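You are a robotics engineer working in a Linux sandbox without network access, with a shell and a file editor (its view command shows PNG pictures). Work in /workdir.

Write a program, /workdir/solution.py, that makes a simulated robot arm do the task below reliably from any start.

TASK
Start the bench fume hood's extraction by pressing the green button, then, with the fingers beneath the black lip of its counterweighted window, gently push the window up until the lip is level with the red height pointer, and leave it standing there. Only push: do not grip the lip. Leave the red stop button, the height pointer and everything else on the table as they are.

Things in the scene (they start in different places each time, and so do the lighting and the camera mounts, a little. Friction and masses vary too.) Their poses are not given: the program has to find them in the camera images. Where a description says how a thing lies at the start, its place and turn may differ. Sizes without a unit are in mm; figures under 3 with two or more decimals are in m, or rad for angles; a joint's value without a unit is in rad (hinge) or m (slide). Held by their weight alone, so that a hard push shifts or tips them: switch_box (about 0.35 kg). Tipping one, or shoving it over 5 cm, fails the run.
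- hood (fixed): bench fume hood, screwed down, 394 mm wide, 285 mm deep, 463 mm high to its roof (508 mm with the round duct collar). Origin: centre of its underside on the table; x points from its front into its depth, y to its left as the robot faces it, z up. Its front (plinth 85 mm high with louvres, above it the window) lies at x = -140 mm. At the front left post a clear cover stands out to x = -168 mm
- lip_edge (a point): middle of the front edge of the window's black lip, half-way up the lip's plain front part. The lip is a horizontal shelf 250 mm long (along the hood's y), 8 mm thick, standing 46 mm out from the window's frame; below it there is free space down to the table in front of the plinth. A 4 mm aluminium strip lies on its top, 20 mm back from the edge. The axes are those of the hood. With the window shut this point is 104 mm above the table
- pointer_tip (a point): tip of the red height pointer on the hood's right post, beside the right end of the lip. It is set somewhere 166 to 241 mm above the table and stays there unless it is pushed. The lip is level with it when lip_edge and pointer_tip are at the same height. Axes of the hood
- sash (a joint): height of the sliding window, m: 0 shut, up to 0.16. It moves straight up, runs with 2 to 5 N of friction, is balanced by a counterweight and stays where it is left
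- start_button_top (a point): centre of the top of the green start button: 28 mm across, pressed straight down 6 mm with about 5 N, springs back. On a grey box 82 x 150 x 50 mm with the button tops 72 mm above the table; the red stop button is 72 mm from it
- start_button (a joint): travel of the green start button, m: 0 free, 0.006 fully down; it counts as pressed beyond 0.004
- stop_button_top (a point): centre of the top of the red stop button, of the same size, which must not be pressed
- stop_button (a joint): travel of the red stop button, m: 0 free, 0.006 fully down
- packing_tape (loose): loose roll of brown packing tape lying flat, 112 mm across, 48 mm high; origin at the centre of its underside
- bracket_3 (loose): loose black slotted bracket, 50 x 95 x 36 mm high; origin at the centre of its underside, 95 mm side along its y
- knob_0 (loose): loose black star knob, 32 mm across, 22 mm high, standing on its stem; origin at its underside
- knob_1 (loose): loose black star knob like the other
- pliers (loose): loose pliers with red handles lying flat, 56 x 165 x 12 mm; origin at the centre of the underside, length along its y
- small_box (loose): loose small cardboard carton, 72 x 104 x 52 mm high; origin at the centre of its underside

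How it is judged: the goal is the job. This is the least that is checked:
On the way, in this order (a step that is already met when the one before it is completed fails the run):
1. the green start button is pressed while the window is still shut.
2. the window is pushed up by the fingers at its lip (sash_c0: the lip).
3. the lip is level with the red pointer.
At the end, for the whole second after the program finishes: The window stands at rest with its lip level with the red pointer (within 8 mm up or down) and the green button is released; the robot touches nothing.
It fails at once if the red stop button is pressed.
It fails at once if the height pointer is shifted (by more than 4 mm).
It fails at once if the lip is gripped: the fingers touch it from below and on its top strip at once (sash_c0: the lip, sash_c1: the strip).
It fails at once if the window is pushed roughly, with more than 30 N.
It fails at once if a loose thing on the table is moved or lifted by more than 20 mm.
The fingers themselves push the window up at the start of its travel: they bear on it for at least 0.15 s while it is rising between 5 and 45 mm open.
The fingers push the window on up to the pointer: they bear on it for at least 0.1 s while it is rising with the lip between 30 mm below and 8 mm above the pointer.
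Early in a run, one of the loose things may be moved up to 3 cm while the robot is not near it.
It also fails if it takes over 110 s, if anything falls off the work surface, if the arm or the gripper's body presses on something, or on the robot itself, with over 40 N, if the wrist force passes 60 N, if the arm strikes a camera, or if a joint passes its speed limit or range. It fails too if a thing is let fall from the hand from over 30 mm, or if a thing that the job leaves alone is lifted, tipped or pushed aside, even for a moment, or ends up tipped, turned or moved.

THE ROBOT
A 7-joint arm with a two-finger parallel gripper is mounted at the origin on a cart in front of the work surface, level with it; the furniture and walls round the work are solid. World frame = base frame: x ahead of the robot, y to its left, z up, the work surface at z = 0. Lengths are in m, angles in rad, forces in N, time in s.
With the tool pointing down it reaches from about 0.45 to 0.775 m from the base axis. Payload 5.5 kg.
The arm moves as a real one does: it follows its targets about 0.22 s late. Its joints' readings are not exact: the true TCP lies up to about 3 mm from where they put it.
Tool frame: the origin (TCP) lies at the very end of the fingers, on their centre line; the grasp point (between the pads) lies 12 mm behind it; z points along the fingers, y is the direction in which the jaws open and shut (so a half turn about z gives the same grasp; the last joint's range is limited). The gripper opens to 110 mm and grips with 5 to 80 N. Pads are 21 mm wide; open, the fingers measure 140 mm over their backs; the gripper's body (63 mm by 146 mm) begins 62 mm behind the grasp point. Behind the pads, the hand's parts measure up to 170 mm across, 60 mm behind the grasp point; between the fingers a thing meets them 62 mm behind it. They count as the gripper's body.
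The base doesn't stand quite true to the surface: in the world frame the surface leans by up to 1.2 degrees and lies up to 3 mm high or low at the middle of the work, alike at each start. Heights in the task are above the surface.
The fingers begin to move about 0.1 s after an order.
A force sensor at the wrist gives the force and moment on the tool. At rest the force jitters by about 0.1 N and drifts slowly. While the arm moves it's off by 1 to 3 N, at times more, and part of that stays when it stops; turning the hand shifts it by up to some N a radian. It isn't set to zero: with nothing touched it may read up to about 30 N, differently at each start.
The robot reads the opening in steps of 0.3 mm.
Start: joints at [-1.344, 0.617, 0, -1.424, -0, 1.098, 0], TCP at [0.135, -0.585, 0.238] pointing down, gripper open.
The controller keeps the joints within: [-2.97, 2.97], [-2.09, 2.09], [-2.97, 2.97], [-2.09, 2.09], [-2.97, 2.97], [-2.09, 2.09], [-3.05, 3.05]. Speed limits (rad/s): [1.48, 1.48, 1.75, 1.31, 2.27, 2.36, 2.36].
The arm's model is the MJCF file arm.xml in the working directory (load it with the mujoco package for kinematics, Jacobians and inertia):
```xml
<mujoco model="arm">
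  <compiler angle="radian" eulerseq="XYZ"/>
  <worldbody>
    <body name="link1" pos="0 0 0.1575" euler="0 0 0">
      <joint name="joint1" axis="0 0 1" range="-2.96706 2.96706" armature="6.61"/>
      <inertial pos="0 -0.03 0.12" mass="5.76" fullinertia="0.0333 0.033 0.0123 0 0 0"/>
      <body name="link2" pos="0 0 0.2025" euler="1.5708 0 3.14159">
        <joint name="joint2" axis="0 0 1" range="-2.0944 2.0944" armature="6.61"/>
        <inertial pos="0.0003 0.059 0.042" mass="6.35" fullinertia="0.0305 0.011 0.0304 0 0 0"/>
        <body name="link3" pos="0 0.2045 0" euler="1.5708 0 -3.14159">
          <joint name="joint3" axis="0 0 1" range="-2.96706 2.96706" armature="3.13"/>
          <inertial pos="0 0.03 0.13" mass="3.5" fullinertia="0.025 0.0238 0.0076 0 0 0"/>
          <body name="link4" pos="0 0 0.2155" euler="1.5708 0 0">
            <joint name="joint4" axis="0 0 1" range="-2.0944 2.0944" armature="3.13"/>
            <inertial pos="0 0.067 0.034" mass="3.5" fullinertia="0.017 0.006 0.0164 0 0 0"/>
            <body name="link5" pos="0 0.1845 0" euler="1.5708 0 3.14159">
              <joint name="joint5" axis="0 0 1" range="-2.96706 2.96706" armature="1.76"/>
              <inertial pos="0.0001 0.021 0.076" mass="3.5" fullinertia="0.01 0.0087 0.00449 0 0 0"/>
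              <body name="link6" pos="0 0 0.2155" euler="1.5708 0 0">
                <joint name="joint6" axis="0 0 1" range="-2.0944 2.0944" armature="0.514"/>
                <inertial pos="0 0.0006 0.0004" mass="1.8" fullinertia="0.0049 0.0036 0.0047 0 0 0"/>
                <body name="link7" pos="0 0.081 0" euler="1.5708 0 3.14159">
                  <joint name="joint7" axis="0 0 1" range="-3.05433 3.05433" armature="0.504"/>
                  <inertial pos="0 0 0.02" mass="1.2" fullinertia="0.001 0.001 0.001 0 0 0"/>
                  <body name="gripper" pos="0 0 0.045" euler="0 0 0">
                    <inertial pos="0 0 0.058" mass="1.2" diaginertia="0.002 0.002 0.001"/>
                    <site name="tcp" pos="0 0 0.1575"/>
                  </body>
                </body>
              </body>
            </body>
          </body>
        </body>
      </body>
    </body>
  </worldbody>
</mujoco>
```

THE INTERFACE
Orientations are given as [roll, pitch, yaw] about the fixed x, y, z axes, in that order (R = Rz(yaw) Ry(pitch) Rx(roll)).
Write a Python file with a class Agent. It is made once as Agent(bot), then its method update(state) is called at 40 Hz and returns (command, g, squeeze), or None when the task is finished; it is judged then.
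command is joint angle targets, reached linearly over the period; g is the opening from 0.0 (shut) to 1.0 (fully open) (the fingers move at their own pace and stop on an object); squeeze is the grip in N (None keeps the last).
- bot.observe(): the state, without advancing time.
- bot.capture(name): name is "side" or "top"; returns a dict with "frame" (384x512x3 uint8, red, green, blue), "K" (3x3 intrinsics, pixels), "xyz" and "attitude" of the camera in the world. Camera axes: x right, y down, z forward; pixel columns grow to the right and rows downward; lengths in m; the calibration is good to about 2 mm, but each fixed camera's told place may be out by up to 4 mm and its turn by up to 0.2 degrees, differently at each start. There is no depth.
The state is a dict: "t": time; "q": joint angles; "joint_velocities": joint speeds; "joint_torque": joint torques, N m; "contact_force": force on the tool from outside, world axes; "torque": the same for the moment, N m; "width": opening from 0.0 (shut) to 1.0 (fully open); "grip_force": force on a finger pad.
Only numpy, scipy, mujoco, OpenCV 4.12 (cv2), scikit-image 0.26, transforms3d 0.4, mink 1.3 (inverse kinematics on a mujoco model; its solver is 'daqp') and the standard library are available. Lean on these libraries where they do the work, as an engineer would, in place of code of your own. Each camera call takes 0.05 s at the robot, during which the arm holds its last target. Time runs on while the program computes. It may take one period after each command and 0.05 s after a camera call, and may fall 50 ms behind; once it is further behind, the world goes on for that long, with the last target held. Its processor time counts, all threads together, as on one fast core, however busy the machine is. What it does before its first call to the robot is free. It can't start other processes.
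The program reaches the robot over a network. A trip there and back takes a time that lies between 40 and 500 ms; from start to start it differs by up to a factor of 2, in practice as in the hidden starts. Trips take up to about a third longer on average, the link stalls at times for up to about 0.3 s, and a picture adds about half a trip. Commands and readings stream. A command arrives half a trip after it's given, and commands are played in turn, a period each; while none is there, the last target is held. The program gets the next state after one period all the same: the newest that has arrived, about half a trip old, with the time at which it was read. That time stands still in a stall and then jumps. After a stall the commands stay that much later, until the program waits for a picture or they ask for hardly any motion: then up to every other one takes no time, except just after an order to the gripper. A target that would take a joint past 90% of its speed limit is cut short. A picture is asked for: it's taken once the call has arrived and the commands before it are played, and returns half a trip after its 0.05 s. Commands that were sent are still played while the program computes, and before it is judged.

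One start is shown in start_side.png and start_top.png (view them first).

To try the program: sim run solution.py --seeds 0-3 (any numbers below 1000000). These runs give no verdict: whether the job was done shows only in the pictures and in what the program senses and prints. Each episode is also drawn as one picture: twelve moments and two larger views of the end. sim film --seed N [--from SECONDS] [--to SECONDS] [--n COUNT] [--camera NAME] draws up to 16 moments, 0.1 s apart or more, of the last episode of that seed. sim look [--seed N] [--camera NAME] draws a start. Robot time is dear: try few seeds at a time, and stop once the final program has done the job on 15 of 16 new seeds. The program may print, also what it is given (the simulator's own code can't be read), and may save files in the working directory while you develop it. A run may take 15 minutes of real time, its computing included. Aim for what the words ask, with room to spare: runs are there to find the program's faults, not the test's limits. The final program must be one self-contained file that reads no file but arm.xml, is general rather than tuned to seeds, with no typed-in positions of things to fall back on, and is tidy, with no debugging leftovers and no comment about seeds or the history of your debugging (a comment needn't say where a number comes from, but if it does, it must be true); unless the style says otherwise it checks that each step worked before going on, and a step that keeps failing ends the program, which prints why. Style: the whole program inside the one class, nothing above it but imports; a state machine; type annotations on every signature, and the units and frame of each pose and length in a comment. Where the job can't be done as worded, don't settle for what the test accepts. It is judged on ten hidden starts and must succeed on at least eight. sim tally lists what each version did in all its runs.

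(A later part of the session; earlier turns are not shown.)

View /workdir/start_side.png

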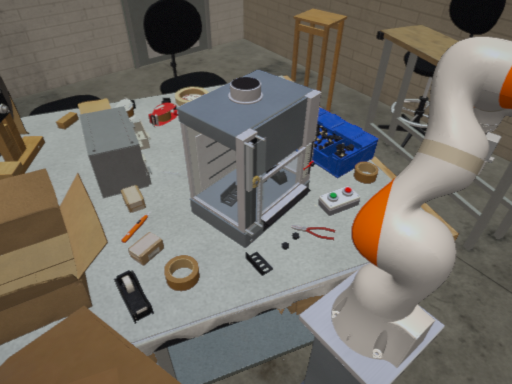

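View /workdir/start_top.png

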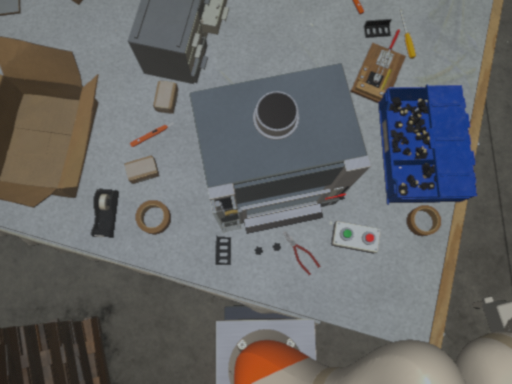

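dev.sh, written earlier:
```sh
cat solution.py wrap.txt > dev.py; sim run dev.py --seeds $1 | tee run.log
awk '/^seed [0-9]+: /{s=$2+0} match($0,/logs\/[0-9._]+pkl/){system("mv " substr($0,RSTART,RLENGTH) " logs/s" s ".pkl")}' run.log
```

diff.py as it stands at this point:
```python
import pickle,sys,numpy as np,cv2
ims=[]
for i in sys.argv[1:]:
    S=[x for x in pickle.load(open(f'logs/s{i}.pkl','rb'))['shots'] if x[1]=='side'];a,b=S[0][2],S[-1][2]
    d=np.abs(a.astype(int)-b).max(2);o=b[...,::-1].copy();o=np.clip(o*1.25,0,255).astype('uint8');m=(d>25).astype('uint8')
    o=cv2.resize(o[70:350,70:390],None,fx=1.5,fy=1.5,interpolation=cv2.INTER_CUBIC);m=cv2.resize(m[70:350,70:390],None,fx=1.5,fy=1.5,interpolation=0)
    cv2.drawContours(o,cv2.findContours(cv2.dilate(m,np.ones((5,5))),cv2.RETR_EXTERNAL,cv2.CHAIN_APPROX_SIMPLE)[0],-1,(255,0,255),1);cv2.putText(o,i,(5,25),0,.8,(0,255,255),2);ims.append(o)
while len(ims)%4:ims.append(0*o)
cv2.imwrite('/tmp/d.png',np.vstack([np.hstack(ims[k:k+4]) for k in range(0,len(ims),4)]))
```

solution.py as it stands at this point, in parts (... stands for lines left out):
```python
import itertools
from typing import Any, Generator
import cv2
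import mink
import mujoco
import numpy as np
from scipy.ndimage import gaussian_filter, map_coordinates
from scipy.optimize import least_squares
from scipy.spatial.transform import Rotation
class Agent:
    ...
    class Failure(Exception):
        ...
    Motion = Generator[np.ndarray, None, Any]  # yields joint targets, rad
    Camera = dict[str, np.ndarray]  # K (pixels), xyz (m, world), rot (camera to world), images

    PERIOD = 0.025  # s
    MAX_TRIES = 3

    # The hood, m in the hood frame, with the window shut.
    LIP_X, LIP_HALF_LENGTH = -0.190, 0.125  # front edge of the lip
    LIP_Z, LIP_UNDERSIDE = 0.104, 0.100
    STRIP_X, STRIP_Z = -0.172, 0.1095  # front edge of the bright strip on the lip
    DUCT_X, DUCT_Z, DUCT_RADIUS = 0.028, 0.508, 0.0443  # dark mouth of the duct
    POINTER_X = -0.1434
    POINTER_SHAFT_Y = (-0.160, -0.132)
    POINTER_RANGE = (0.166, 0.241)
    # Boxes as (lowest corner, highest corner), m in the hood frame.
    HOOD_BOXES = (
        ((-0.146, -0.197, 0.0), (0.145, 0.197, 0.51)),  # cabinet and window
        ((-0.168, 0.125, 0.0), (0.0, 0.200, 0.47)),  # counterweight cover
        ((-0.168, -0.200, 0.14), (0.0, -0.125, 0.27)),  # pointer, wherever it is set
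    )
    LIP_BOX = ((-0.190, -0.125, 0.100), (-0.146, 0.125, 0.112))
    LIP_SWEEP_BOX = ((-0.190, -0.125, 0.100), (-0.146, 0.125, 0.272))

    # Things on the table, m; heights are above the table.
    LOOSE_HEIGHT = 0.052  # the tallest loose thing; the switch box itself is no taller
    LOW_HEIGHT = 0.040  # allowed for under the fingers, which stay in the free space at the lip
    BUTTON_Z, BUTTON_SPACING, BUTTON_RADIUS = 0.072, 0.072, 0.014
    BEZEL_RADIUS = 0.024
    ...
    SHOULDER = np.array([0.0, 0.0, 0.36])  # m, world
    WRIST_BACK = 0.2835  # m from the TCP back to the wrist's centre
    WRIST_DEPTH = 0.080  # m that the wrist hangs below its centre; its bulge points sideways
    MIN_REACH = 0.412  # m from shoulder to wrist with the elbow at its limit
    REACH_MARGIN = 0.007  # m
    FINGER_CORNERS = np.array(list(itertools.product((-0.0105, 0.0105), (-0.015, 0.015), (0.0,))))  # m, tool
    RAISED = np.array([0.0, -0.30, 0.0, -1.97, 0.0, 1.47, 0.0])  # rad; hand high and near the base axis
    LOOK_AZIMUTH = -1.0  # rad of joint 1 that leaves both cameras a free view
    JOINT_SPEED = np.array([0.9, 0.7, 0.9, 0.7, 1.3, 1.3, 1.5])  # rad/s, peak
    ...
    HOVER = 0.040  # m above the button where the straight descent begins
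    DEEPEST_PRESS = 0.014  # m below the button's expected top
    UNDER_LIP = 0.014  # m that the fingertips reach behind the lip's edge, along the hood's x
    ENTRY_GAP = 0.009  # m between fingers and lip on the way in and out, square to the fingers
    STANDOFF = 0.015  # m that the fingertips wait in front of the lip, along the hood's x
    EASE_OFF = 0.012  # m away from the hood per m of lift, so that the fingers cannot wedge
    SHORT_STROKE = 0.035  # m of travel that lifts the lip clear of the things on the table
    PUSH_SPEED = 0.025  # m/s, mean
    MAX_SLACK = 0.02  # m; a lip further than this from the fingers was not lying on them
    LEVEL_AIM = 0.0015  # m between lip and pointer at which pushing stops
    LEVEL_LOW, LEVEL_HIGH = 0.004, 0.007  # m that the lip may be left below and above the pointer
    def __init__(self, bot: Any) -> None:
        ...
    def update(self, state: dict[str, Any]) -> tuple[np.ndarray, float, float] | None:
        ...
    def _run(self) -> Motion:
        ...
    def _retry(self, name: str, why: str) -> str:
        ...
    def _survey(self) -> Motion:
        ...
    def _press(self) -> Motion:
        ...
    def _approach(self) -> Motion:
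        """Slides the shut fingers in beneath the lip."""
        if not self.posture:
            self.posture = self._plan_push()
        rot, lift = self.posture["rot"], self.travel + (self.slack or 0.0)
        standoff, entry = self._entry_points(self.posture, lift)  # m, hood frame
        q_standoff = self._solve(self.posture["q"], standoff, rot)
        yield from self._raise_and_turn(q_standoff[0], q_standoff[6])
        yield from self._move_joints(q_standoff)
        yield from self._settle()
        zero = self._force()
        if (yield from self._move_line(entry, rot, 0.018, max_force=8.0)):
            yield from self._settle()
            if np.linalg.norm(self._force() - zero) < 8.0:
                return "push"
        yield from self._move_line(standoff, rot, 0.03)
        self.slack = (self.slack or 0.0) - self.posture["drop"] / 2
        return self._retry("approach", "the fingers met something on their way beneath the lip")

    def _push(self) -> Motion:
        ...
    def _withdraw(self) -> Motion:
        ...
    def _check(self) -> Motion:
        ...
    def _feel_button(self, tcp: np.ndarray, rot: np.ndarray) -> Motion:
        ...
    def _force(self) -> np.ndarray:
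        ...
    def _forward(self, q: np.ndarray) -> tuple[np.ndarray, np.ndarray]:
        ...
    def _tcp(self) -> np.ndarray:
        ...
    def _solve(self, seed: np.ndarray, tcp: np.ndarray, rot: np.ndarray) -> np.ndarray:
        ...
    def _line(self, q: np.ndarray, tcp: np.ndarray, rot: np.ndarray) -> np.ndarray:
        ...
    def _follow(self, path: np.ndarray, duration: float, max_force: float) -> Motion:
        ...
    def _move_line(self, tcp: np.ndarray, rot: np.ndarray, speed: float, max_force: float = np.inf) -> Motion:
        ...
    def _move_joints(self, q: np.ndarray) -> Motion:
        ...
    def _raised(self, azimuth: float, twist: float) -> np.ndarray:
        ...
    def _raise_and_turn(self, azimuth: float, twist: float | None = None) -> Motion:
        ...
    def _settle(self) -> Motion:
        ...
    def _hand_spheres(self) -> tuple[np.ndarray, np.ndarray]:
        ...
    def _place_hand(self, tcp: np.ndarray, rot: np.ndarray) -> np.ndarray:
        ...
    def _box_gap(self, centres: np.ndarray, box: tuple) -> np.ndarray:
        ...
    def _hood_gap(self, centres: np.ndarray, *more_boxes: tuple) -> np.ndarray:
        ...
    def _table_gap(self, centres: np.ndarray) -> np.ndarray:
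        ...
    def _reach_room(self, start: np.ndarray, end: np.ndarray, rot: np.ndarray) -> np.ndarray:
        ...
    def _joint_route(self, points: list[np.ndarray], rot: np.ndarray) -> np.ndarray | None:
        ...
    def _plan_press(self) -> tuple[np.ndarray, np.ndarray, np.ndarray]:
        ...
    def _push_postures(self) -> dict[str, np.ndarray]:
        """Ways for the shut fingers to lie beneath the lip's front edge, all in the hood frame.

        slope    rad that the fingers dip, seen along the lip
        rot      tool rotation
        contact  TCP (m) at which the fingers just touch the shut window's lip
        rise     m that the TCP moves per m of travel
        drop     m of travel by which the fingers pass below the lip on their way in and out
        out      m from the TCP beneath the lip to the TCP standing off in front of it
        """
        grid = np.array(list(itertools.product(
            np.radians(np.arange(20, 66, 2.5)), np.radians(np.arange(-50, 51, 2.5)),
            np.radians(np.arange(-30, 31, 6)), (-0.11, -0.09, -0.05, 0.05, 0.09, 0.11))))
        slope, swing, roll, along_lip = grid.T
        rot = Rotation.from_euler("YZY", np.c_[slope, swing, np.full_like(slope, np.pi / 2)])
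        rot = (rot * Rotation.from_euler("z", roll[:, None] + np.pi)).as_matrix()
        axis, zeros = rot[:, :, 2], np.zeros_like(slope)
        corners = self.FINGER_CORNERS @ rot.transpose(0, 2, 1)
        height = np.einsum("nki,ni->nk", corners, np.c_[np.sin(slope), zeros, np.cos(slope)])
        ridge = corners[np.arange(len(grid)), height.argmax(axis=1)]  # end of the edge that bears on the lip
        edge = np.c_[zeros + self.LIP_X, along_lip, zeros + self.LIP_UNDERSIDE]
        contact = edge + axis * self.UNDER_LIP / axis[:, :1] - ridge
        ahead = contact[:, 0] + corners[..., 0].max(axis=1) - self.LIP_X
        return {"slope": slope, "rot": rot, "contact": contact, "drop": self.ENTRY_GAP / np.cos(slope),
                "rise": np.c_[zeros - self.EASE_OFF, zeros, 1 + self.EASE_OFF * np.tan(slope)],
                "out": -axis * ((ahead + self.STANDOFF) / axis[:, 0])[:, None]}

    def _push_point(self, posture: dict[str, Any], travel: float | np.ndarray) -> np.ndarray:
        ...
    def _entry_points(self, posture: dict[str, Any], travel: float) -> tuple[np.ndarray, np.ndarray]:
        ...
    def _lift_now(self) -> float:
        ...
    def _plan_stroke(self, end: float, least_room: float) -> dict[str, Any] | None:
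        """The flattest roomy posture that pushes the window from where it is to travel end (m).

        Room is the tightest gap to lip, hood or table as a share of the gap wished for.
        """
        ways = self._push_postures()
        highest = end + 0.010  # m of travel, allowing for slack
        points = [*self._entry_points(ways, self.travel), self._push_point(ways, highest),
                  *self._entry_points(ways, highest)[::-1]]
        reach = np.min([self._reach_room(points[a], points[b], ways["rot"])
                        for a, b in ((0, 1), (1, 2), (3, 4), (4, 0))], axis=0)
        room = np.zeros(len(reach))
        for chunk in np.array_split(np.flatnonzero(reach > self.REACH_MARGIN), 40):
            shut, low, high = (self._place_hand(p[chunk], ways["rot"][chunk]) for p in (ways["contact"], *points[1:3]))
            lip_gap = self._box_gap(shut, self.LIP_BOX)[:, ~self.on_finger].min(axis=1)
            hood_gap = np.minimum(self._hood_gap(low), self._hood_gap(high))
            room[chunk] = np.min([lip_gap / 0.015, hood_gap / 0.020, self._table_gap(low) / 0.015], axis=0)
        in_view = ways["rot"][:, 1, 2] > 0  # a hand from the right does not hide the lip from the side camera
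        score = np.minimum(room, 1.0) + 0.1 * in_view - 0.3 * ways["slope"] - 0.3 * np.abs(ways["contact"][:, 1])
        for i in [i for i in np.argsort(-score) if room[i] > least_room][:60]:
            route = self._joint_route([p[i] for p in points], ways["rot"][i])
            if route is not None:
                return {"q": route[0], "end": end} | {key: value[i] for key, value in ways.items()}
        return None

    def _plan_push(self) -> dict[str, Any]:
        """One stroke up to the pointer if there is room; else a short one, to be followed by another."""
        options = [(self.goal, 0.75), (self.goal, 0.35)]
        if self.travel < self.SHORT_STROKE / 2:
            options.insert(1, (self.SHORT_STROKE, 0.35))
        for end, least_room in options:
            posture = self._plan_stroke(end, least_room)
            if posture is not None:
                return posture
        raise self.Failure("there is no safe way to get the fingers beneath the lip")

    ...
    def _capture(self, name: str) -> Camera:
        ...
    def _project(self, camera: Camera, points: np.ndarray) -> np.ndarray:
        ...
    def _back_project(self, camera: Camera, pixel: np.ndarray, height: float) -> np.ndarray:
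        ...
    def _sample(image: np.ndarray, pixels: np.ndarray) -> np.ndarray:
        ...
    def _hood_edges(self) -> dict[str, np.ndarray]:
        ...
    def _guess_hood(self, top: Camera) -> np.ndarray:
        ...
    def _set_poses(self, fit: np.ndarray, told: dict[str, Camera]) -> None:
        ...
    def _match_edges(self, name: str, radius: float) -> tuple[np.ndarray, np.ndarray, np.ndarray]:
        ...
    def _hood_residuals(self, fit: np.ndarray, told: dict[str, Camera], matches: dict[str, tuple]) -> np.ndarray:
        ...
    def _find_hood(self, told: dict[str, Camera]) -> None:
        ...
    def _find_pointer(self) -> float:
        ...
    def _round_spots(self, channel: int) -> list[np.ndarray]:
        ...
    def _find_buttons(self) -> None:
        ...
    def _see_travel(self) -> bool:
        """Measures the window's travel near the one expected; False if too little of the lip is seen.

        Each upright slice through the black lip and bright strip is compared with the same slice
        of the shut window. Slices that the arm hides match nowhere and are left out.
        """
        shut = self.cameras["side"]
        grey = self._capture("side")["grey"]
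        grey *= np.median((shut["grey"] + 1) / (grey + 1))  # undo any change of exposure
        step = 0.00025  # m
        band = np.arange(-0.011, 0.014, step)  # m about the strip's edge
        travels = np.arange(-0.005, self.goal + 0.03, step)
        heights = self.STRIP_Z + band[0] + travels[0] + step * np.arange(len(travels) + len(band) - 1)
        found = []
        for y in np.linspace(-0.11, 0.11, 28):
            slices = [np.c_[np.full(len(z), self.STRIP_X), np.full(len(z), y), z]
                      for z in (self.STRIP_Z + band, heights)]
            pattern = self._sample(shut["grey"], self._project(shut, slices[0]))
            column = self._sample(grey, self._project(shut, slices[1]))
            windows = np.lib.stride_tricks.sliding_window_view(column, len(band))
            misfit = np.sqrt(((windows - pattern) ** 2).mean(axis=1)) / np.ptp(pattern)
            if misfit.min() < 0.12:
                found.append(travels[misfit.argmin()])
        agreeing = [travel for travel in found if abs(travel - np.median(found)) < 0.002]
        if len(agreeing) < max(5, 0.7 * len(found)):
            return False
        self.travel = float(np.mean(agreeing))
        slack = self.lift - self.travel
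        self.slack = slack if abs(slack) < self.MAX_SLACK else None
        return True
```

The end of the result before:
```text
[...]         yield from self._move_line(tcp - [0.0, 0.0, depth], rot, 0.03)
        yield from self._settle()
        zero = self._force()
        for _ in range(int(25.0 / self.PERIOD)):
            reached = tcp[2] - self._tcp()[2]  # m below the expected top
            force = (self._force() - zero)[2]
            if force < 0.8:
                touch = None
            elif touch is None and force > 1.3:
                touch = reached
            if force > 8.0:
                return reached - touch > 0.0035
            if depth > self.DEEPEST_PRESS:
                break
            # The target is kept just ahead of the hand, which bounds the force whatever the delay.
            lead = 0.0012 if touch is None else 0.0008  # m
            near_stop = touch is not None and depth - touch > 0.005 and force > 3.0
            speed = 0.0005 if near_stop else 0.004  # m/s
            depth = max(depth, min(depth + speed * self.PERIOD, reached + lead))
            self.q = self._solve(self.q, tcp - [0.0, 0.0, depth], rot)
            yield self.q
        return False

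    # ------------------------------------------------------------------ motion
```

```bash
cd /workdir; python - <<'E'
s=open('solution.py').read()
def rep(a,b):
    global s
    assert s.count(a)==1,a
    s=s.replace(a,b)
rep("LIP_X, LIP_HALF_LENGTH = -0.190, 0.125","LIP_X = -0.190")
rep("Measures the window's travel near the one expected; False","Measures the window's travel and the slack; False")
rep("= 0.104, 0.100\n","= 0.104, 0.100  # middle and underside of that edge\n")
rep("    POINTER_X = -0.1434\n","    POINTER_X = -0.1434  # axis of the pointer's shaft\n")
rep("(-0.146, 0.125, 0.272))","(-0.146, 0.125, 0.272))  # the lip at any travel")
rep("        slope, swing, roll, along_lip = grid.T\n","        slope, swing, roll, along_lip = grid.T  # rad, rad, rad, m along the hood's y\n")
rep("        points = [*self._entry_points(ways, self.travel), self._push_point(ways, highest),\n                  *self._entry_points(ways, highest)[::-1]]","        points = [*self._entry_points(ways, self.travel), self._push_point(ways, highest),\n                  *self._entry_points(ways, highest)[::-1]]  # m, hood frame: in, up and out again")
rep("        options = [(self.goal, 0.75), (self.goal, 0.35)]","        options = [(self.goal, 0.75), (self.goal, 0.35)]  # end of the stroke (m of travel), least room")
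rep("        travels = np.arange(-0.005, self.goal + 0.03, step)","        travels = np.arange(-0.005, self.goal + 0.03, step)  # m")
open('solution.py','w').write(s)
E
sim run solution.py --seeds 100-103
```

```text
seed 100: ran (66.2 s, 0.9 s of it while the program computed)
  peaks (forces smoothed over 0.04 s; joint_speed as a share of its limit): {'wrist_N': 11.24, 'joint_speed': 0.63}
  printed:
    Back to approach: the lip stands 14.2 mm below the pointer
    Done: window open 135.6 mm, lip +0.0 mm from the pointer
seed 101: ran (44.33 s, 0.76 s of it while the program computed)
  peaks (forces smoothed over 0.04 s; joint_speed as a share of its limit): {'wrist_N': 10.28, 'joint_speed': 0.63}
  printed:
    Done: window open 84.4 mm, lip +0.1 mm from the pointer
seed 102: ran (63.84 s, 0.92 s of it while the program computed)
  peaks (forces smoothed over 0.04 s; joint_speed as a share of its limit): {'wrist_N': 10.95, 'joint_speed': 0.62}
  printed:
    Done: window open 116.9 mm, lip +3.5 mm from the pointer
seed 103: ran (46.71 s, 0.69 s of it while the program computed)
  peaks (forces smoothed over 0.04 s; joint_speed as a share of its limit): {'wrist_N': 10.75, 'joint_speed': 0.61}
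  printed:
    Done: window open 127.3 mm, lip +0.4 mm from the pointer
seed 100 drawn, picture: /workdir/pics/film_39_100.png
seed 101 drawn, picture: /workdir/pics/film_39_101.png
seed 102 drawn, picture: /workdir/pics/film_39_102.png
seed 103 drawn, picture: /workdir/pics/film_39_103.png
4 run
```

View /workdir/pics/film_39_102.png

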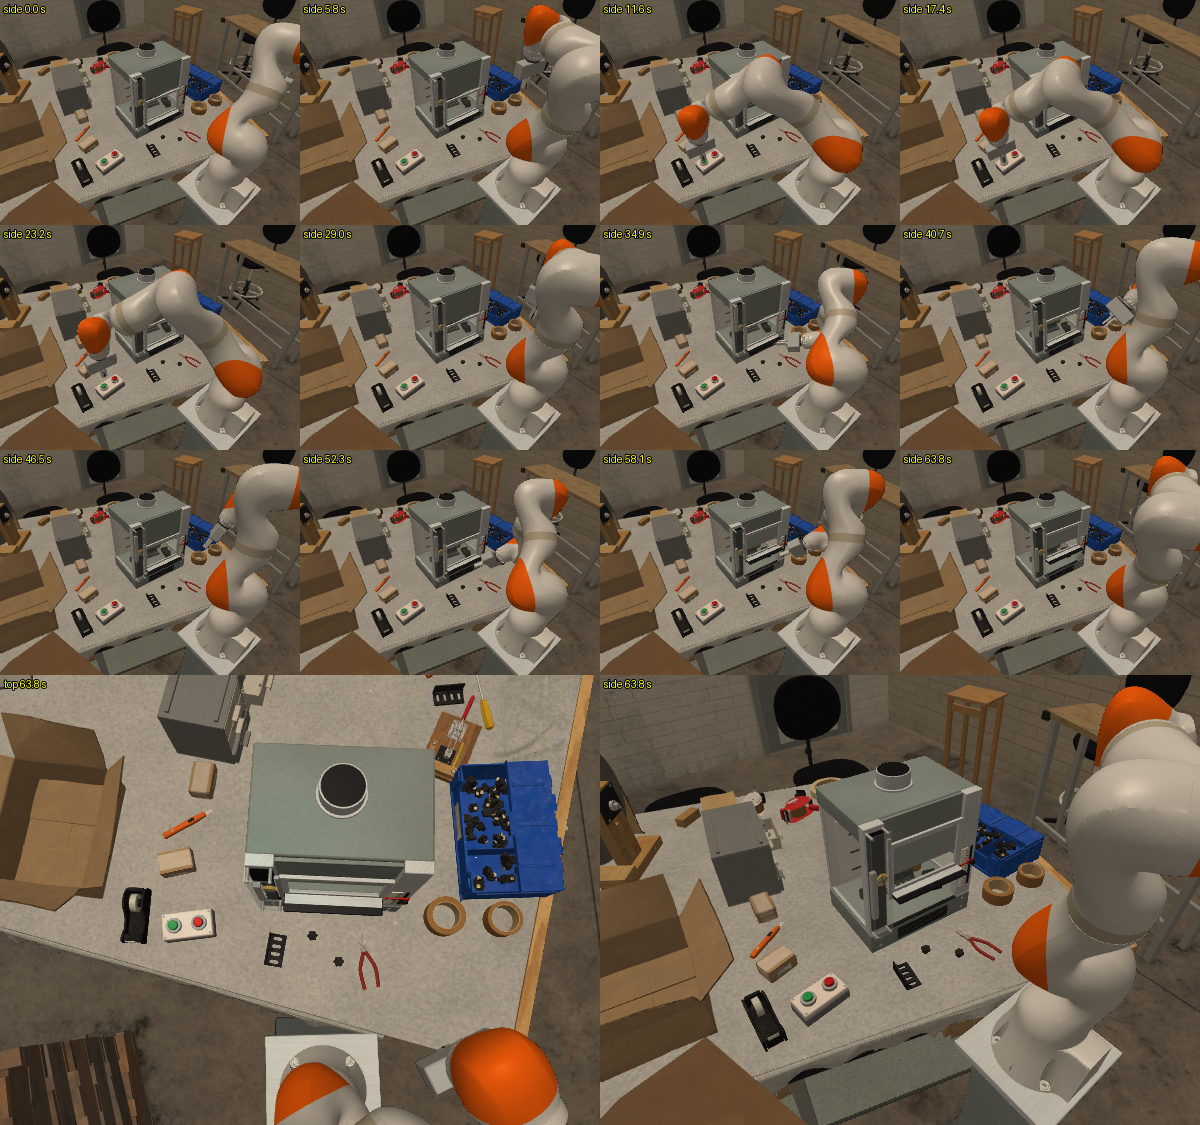

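```bash
cd /workdir; python - <<'E'
s=open('solution.py').read()
def rep(a,b):
    global s
    assert s.count(a)==1,a
    s=s.replace(a,b)
rep('''            self.posture = self._plan_push()
''','''            self.posture = self._plan_push()
            if self.slack is not None:  # seen in another posture: measure it afresh, or else aim a little low
                self.slack = None if self.posture["in_view"] else self.slack - 0.002
''')
rep('''        in_view = ways["rot"][:, 1, 2] > 0  # a hand from the right does not hide the lip from the side camera
        score = np.minimum(room, 1.0) + 0.1 * in_view - 0.3 * ways["slope"] - 0.3 * np.abs(ways["contact"][:, 1])
''','''        score = np.minimum(room, 1.0) + 0.1 * ways["in_view"] - 0.3 * (ways["slope"] + np.abs(ways["contact"][:, 1]))
''')
rep('''standing off in front of it
''','''standing off in front of it
        in_view  the hand comes from the right, and so does not hide the lip from the side camera
''')
rep('''/ axis[:, 0])[:, None]}''','''/ axis[:, 0])[:, None], "in_view": axis[:, 1] > 0}''')
open('solution.py','w').write(s)
E
awk 'length>120' solution.py; sim run solution.py --seeds 200-203 | tee f1.log | grep -v drawn; sim run solution.py --seeds 204-207 | tee f2.log | grep -v drawn
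```

```text
seed 200: ran (68.86 s, 0.62 s of it while the program computed)
  peaks (forces smoothed over 0.04 s; joint_speed as a share of its limit): {'wrist_N': 10.92, 'joint_speed': 0.63}
  printed:
    Back to approach: the lip stands 14.0 mm below the pointer
    Done: window open 105.3 mm, lip +0.0 mm from the pointer
seed 201: ran (47.73 s, 1.46 s of it while the program computed)
  peaks (forces smoothed over 0.04 s; joint_speed as a share of its limit): {'wrist_N': 11.09, 'joint_speed': 0.63}
  printed:
    Done: window open 114.4 mm, lip +0.4 mm from the pointer
seed 202: ran (46.48 s, 0.45 s of it while the program computed)
  peaks (forces smoothed over 0.04 s; joint_speed as a share of its limit): {'wrist_N': 11.3, 'joint_speed': 0.6}
  printed:
    Done: window open 84.8 mm, lip +0.2 mm from the pointer
seed 203: ran (65.84 s, 0.72 s of it while the program computed)
  peaks (forces smoothed over 0.04 s; joint_speed as a share of its limit): {'wrist_N': 11.24, 'joint_speed': 0.63}
  printed:
    Back to approach: the lip stands 14.0 mm below the pointer
    Done: window open 86.0 mm, lip +0.0 mm from the pointer
4 run
seed 204: ran (65.34 s, 0.51 s of it while the program computed)
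  peaks (forces smoothed over 0.04 s; joint_speed as a share of its limit): {'wrist_N': 10.76, 'joint_speed': 0.63}
  printed:
    Back to approach: the lip stands 13.8 mm below the pointer
    Done: window open 62.9 mm, lip +0.1 mm from the pointer
seed 205: ran (68.63 s, 1.22 s of it while the program computed)
  peaks (forces smoothed over 0.04 s; joint_speed as a share of its limit): {'wrist_N': 10.85, 'joint_speed': 0.63}
  printed:
    Done: window open 91.7 mm, lip -2.3 mm from the pointer
seed 206: ran (67.53 s, 0.93 s of it while the program computed)
  peaks (forces smoothed over 0.04 s; joint_speed as a share of its limit): {'wrist_N': 10.36, 'joint_speed': 0.61}
  printed:
    Done: window open 126.8 mm, lip -1.8 mm from the pointer
seed 207: ran (47.04 s, 0.56 s of it while the program computed)
  peaks (forces smoothed over 0.04 s; joint_speed as a share of its limit): {'wrist_N': 12.66, 'joint_speed': 0.61}
  printed:
    Done: window open 123.7 mm, lip +0.1 mm from the pointer
4 run
```

```bash
cd /workdir; sim run solution.py --seeds 208-211 | tee f3.log | grep -v drawn; sim run solution.py --seeds 212-215 | tee f4.log | grep -v drawn
cat > fd.py <<'E'
import cv2,glob,numpy as np,subprocess,sys
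ims=[]
for s in range(200,216):
    f=cv2.imread(glob.glob(f'pics/film_*_{s}.png')[0]);end=f[675:,600:]
    a=cv2.GaussianBlur(f[:225,:300],(3,3),0).astype(int);b=cv2.GaussianBlur(f[450:675,900:],(3,3),0)
    m=cv2.resize((np.abs(a-b).max(2)>18).astype('uint8'),(600,450),interpolation=0)
    o=np.clip(end*1.3,0,255).astype('uint8');cv2.drawContours(o,cv2.findContours(cv2.dilate(m,np.ones((5,5))),cv2.RETR_EXTERNAL,cv2.CHAIN_APPROX_SIMPLE)[0],-1,(255,0,255),1)
    o=cv2.resize(o[90:400,100:470],None,fx=1.3,fy=1.3,interpolation=cv2.INTER_CUBIC);cv2.putText(o,str(s),(5,25),0,.8,(0,255,255),2);ims.append(o)
cv2.imwrite('/tmp/d.png',np.vstack([np.hstack(ims[k:k+4]) for k in range(0,16,4)]))
E
python fd.py
```

View /tmp/d.png

```text
seed 208: ran (46.34 s, 0.72 s of it while the program computed)
  peaks (forces smoothed over 0.04 s; joint_speed as a share of its limit): {'wrist_N': 10.83, 'joint_speed': 0.63}
  printed:
    Done: window open 131.8 mm, lip +0.1 mm from the pointer
seed 209: ran (68.72 s, 0.71 s of it while the program computed)
  peaks (forces smoothed over 0.04 s; joint_speed as a share of its limit): {'wrist_N': 11.93, 'joint_speed': 0.63}
  printed:
    Back to approach: the lip stands 12.2 mm below the pointer
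    Done: window open 73.0 mm, lip +0.1 mm from the pointer
seed 210: ran (47.62 s, 0.51 s of it while the program computed)
  peaks (forces smoothed over 0.04 s; joint_speed as a share of its limit): {'wrist_N': 11.43, 'joint_speed': 0.63}
  printed:
    Done: window open 63.8 mm, lip +0.2 mm from the pointer
seed 211: ran (44.48 s, 0.67 s of it while the program computed)
  peaks (forces smoothed over 0.04 s; joint_speed as a share of its limit): {'wrist_N': 11.78, 'joint_speed': 0.47}
  printed:
    Done: window open 86.8 mm, lip +0.1 mm from the pointer
4 run
seed 212: ran (42.03 s, 0.53 s of it while the program computed)
  peaks (forces smoothed over 0.04 s; joint_speed as a share of its limit): {'wrist_N': 12.03, 'joint_speed': 0.63}
  printed:
    Done: window open 75.6 mm, lip +0.2 mm from the pointer
seed 213: ran (46.28 s, 0.66 s of it while the program computed)
  peaks (forces smoothed over 0.04 s; joint_speed as a share of its limit): {'wrist_N': 11.3, 'joint_speed': 0.63}
  printed:
    Done: window open 92.0 mm, lip +0.2 mm from the pointer
seed 214: ran (44.8 s, 0.46 s of it while the program computed)
  peaks (forces smoothed over 0.04 s; joint_speed as a share of its limit): {'wrist_N': 11.57, 'joint_speed': 0.62}
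  printed:
    Done: window open 97.9 mm, lip +0.3 mm from the pointer
seed 215: ran (45.03 s, 1.05 s of it while the program computed)
  peaks (forces smoothed over 0.04 s; joint_speed as a share of its limit): {'wrist_N': 11.87, 'joint_speed': 0.62}
  printed:
    Done: window open 101.8 mm, lip +0.2 mm from the pointer
4 run
```

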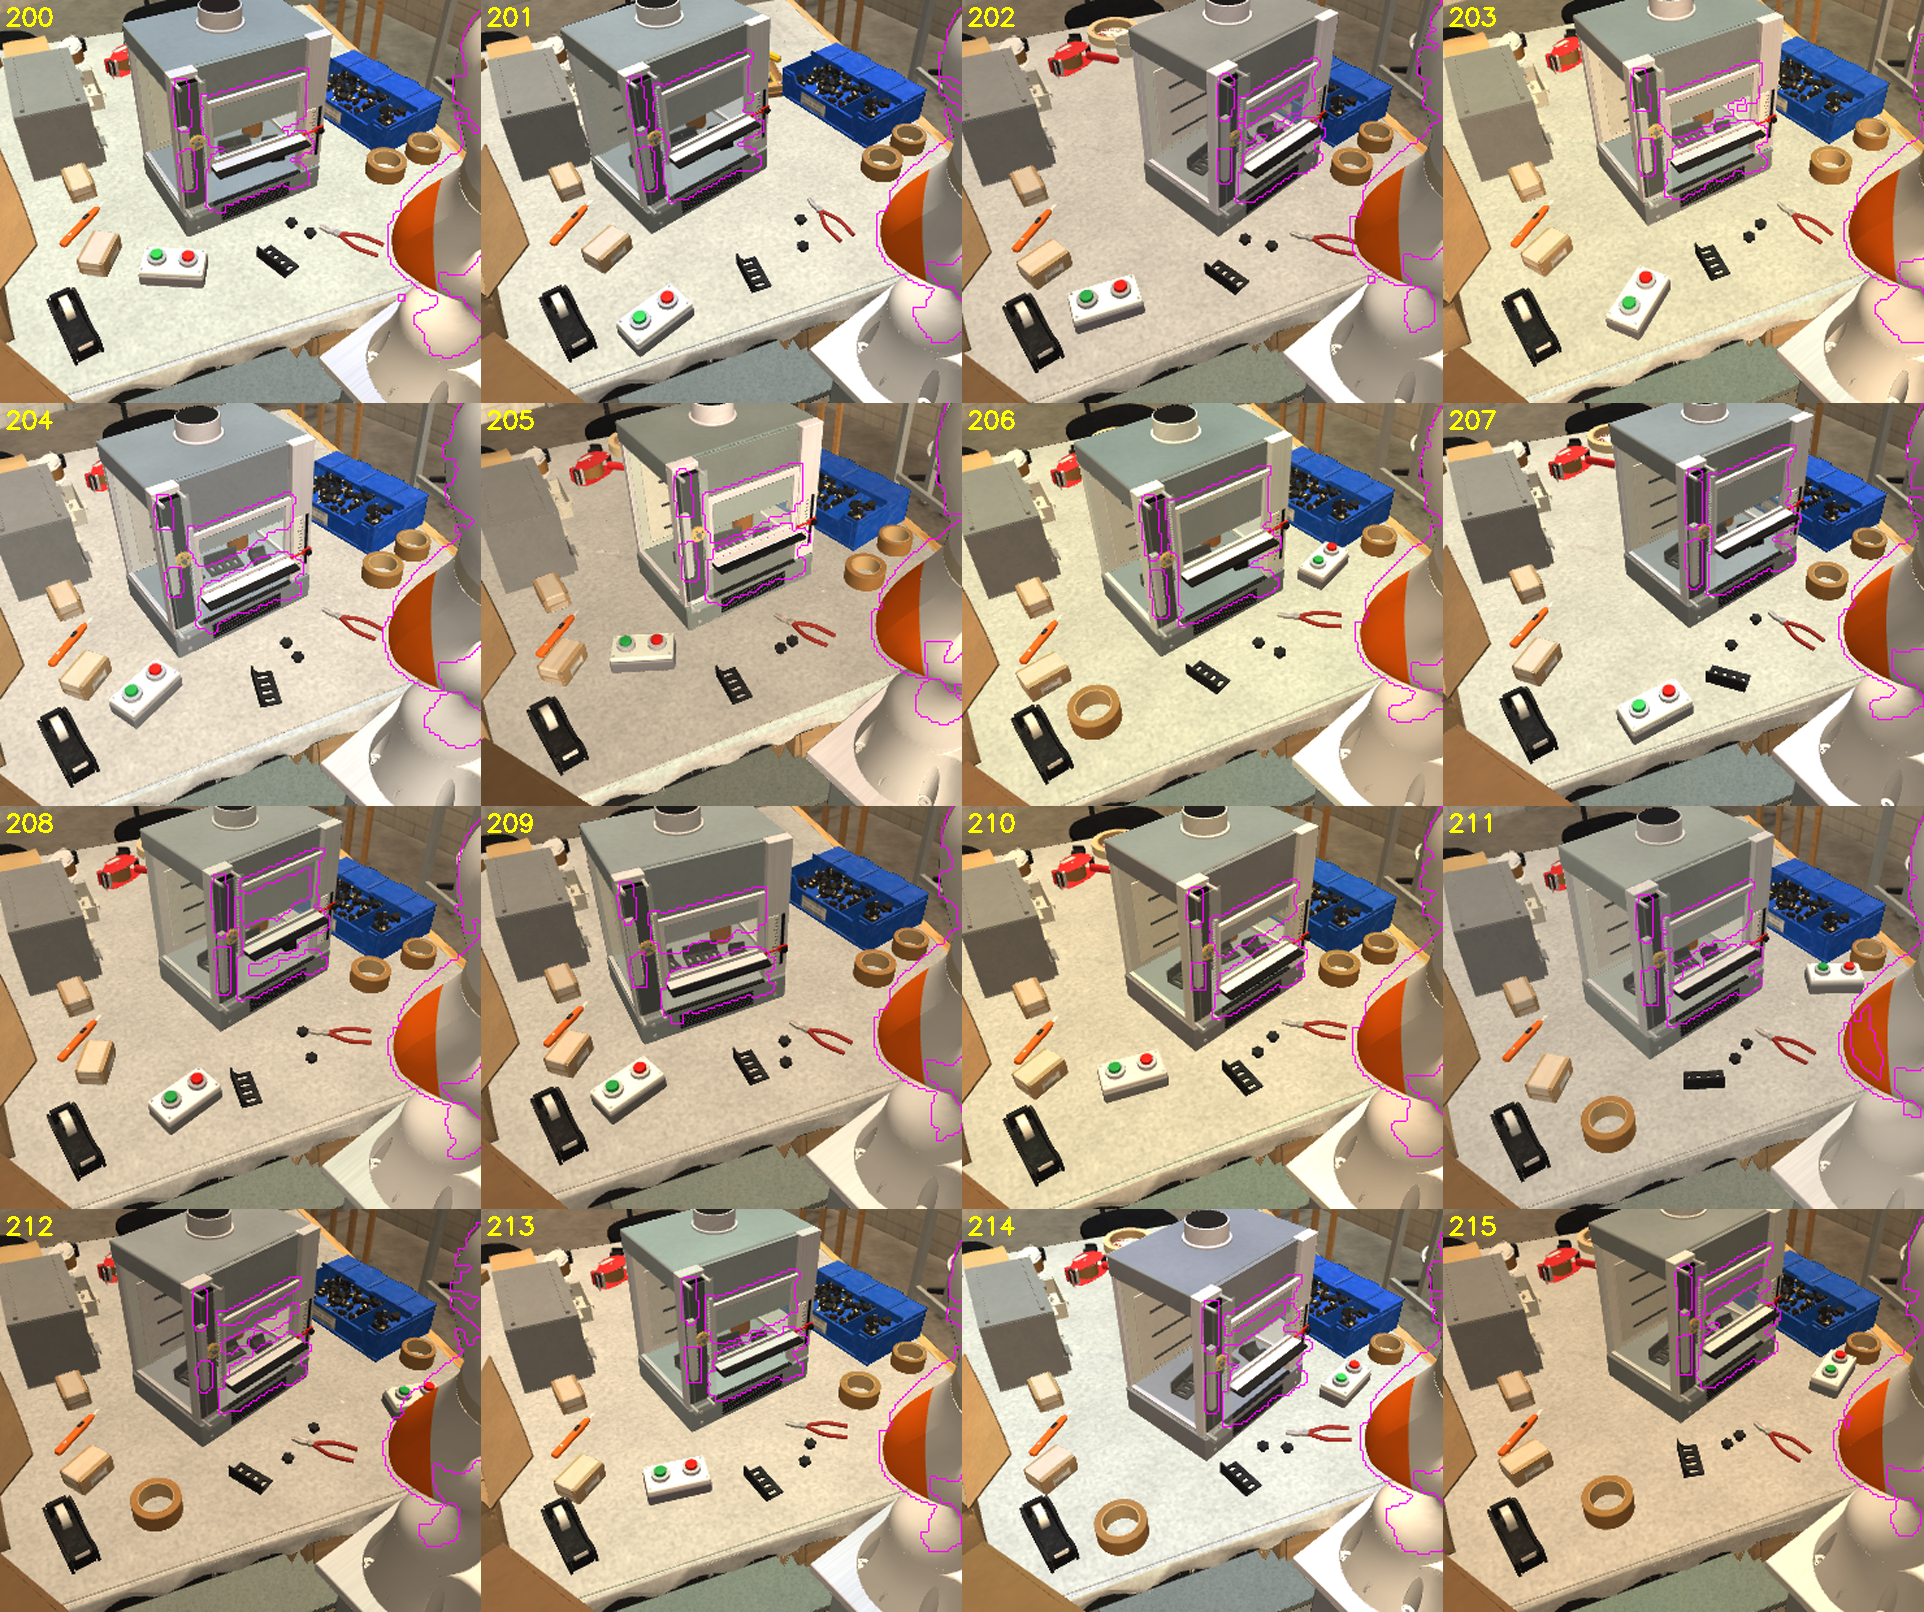

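```bash
cd /workdir; sim tally; python - <<'E'
import ast
t=ast.parse(open('solution.py').read());print([type(n).__name__ for n in t.body])
print([f.name for f in ast.walk(t) if isinstance(f,ast.FunctionDef) and (f.returns is None or any(a.annotation is None and a.arg!='self' for a in f.args.args))])
E
grep -n -i "dbg\|seed\|open(" solution.py; mkdir -p dev && mv cal* btn.py tri.py prof.py ptr.py plan*.py off.py synth.py why.py util.py show.* grab.py plot.py diff.py fd.py dev.py dev.sh wrap.txt *.log data logs dev/; ls
```

```text
version 1, grab.py: 8 runs, on seeds 0-7; peak wrist force 0 N, highest fall 0 mm, largest shift of a thing to be left alone 0 mm
version 2, grab.py: 20 runs, on seeds 8-27; peak wrist force 0 N, highest fall 0 mm, largest shift of a thing to be left alone 0 mm
version 3, show.py: 1 runs, on seeds 0; peak wrist force 2 N, highest fall 0 mm, largest shift of a thing to be left alone 0 mm
version 4, dev.py: 2 runs, on seeds 0-1; peak wrist force 32 N, highest fall 0 mm, largest shift of a thing to be left alone 0 mm
version 5, dev.py: 4 runs, on seeds 7,11,18,26; peak wrist force 12 N, highest fall 0 mm, largest shift of a thing to be left alone 0 mm
version 6, solution.py: 4 runs, on seeds 100-103; peak wrist force 11 N, highest fall 0 mm, largest shift of a thing to be left alone 0 mm
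version 7, solution.py as it stands: 16 runs, on seeds 200-215; peak wrist force 13 N, highest fall 0 mm, largest shift of a thing to be left alone 0 mm
['Import', 'ImportFrom', 'Import', 'Import', 'Import', 'Import', 'ImportFrom', 'ImportFrom', 'ImportFrom', 'ClassDef']
[]
269:    def _solve(self, seed: np.ndarray, tcp: np.ndarray, rot: np.ndarray) -> np.ndarray:
270:        """Joint angles near seed, elbow up, for a tool pose (m) in the hood frame."""
271:        self.ik.update(seed)
arm.xml
dev
pics
solution.py
start_side.png
start_top.png
```

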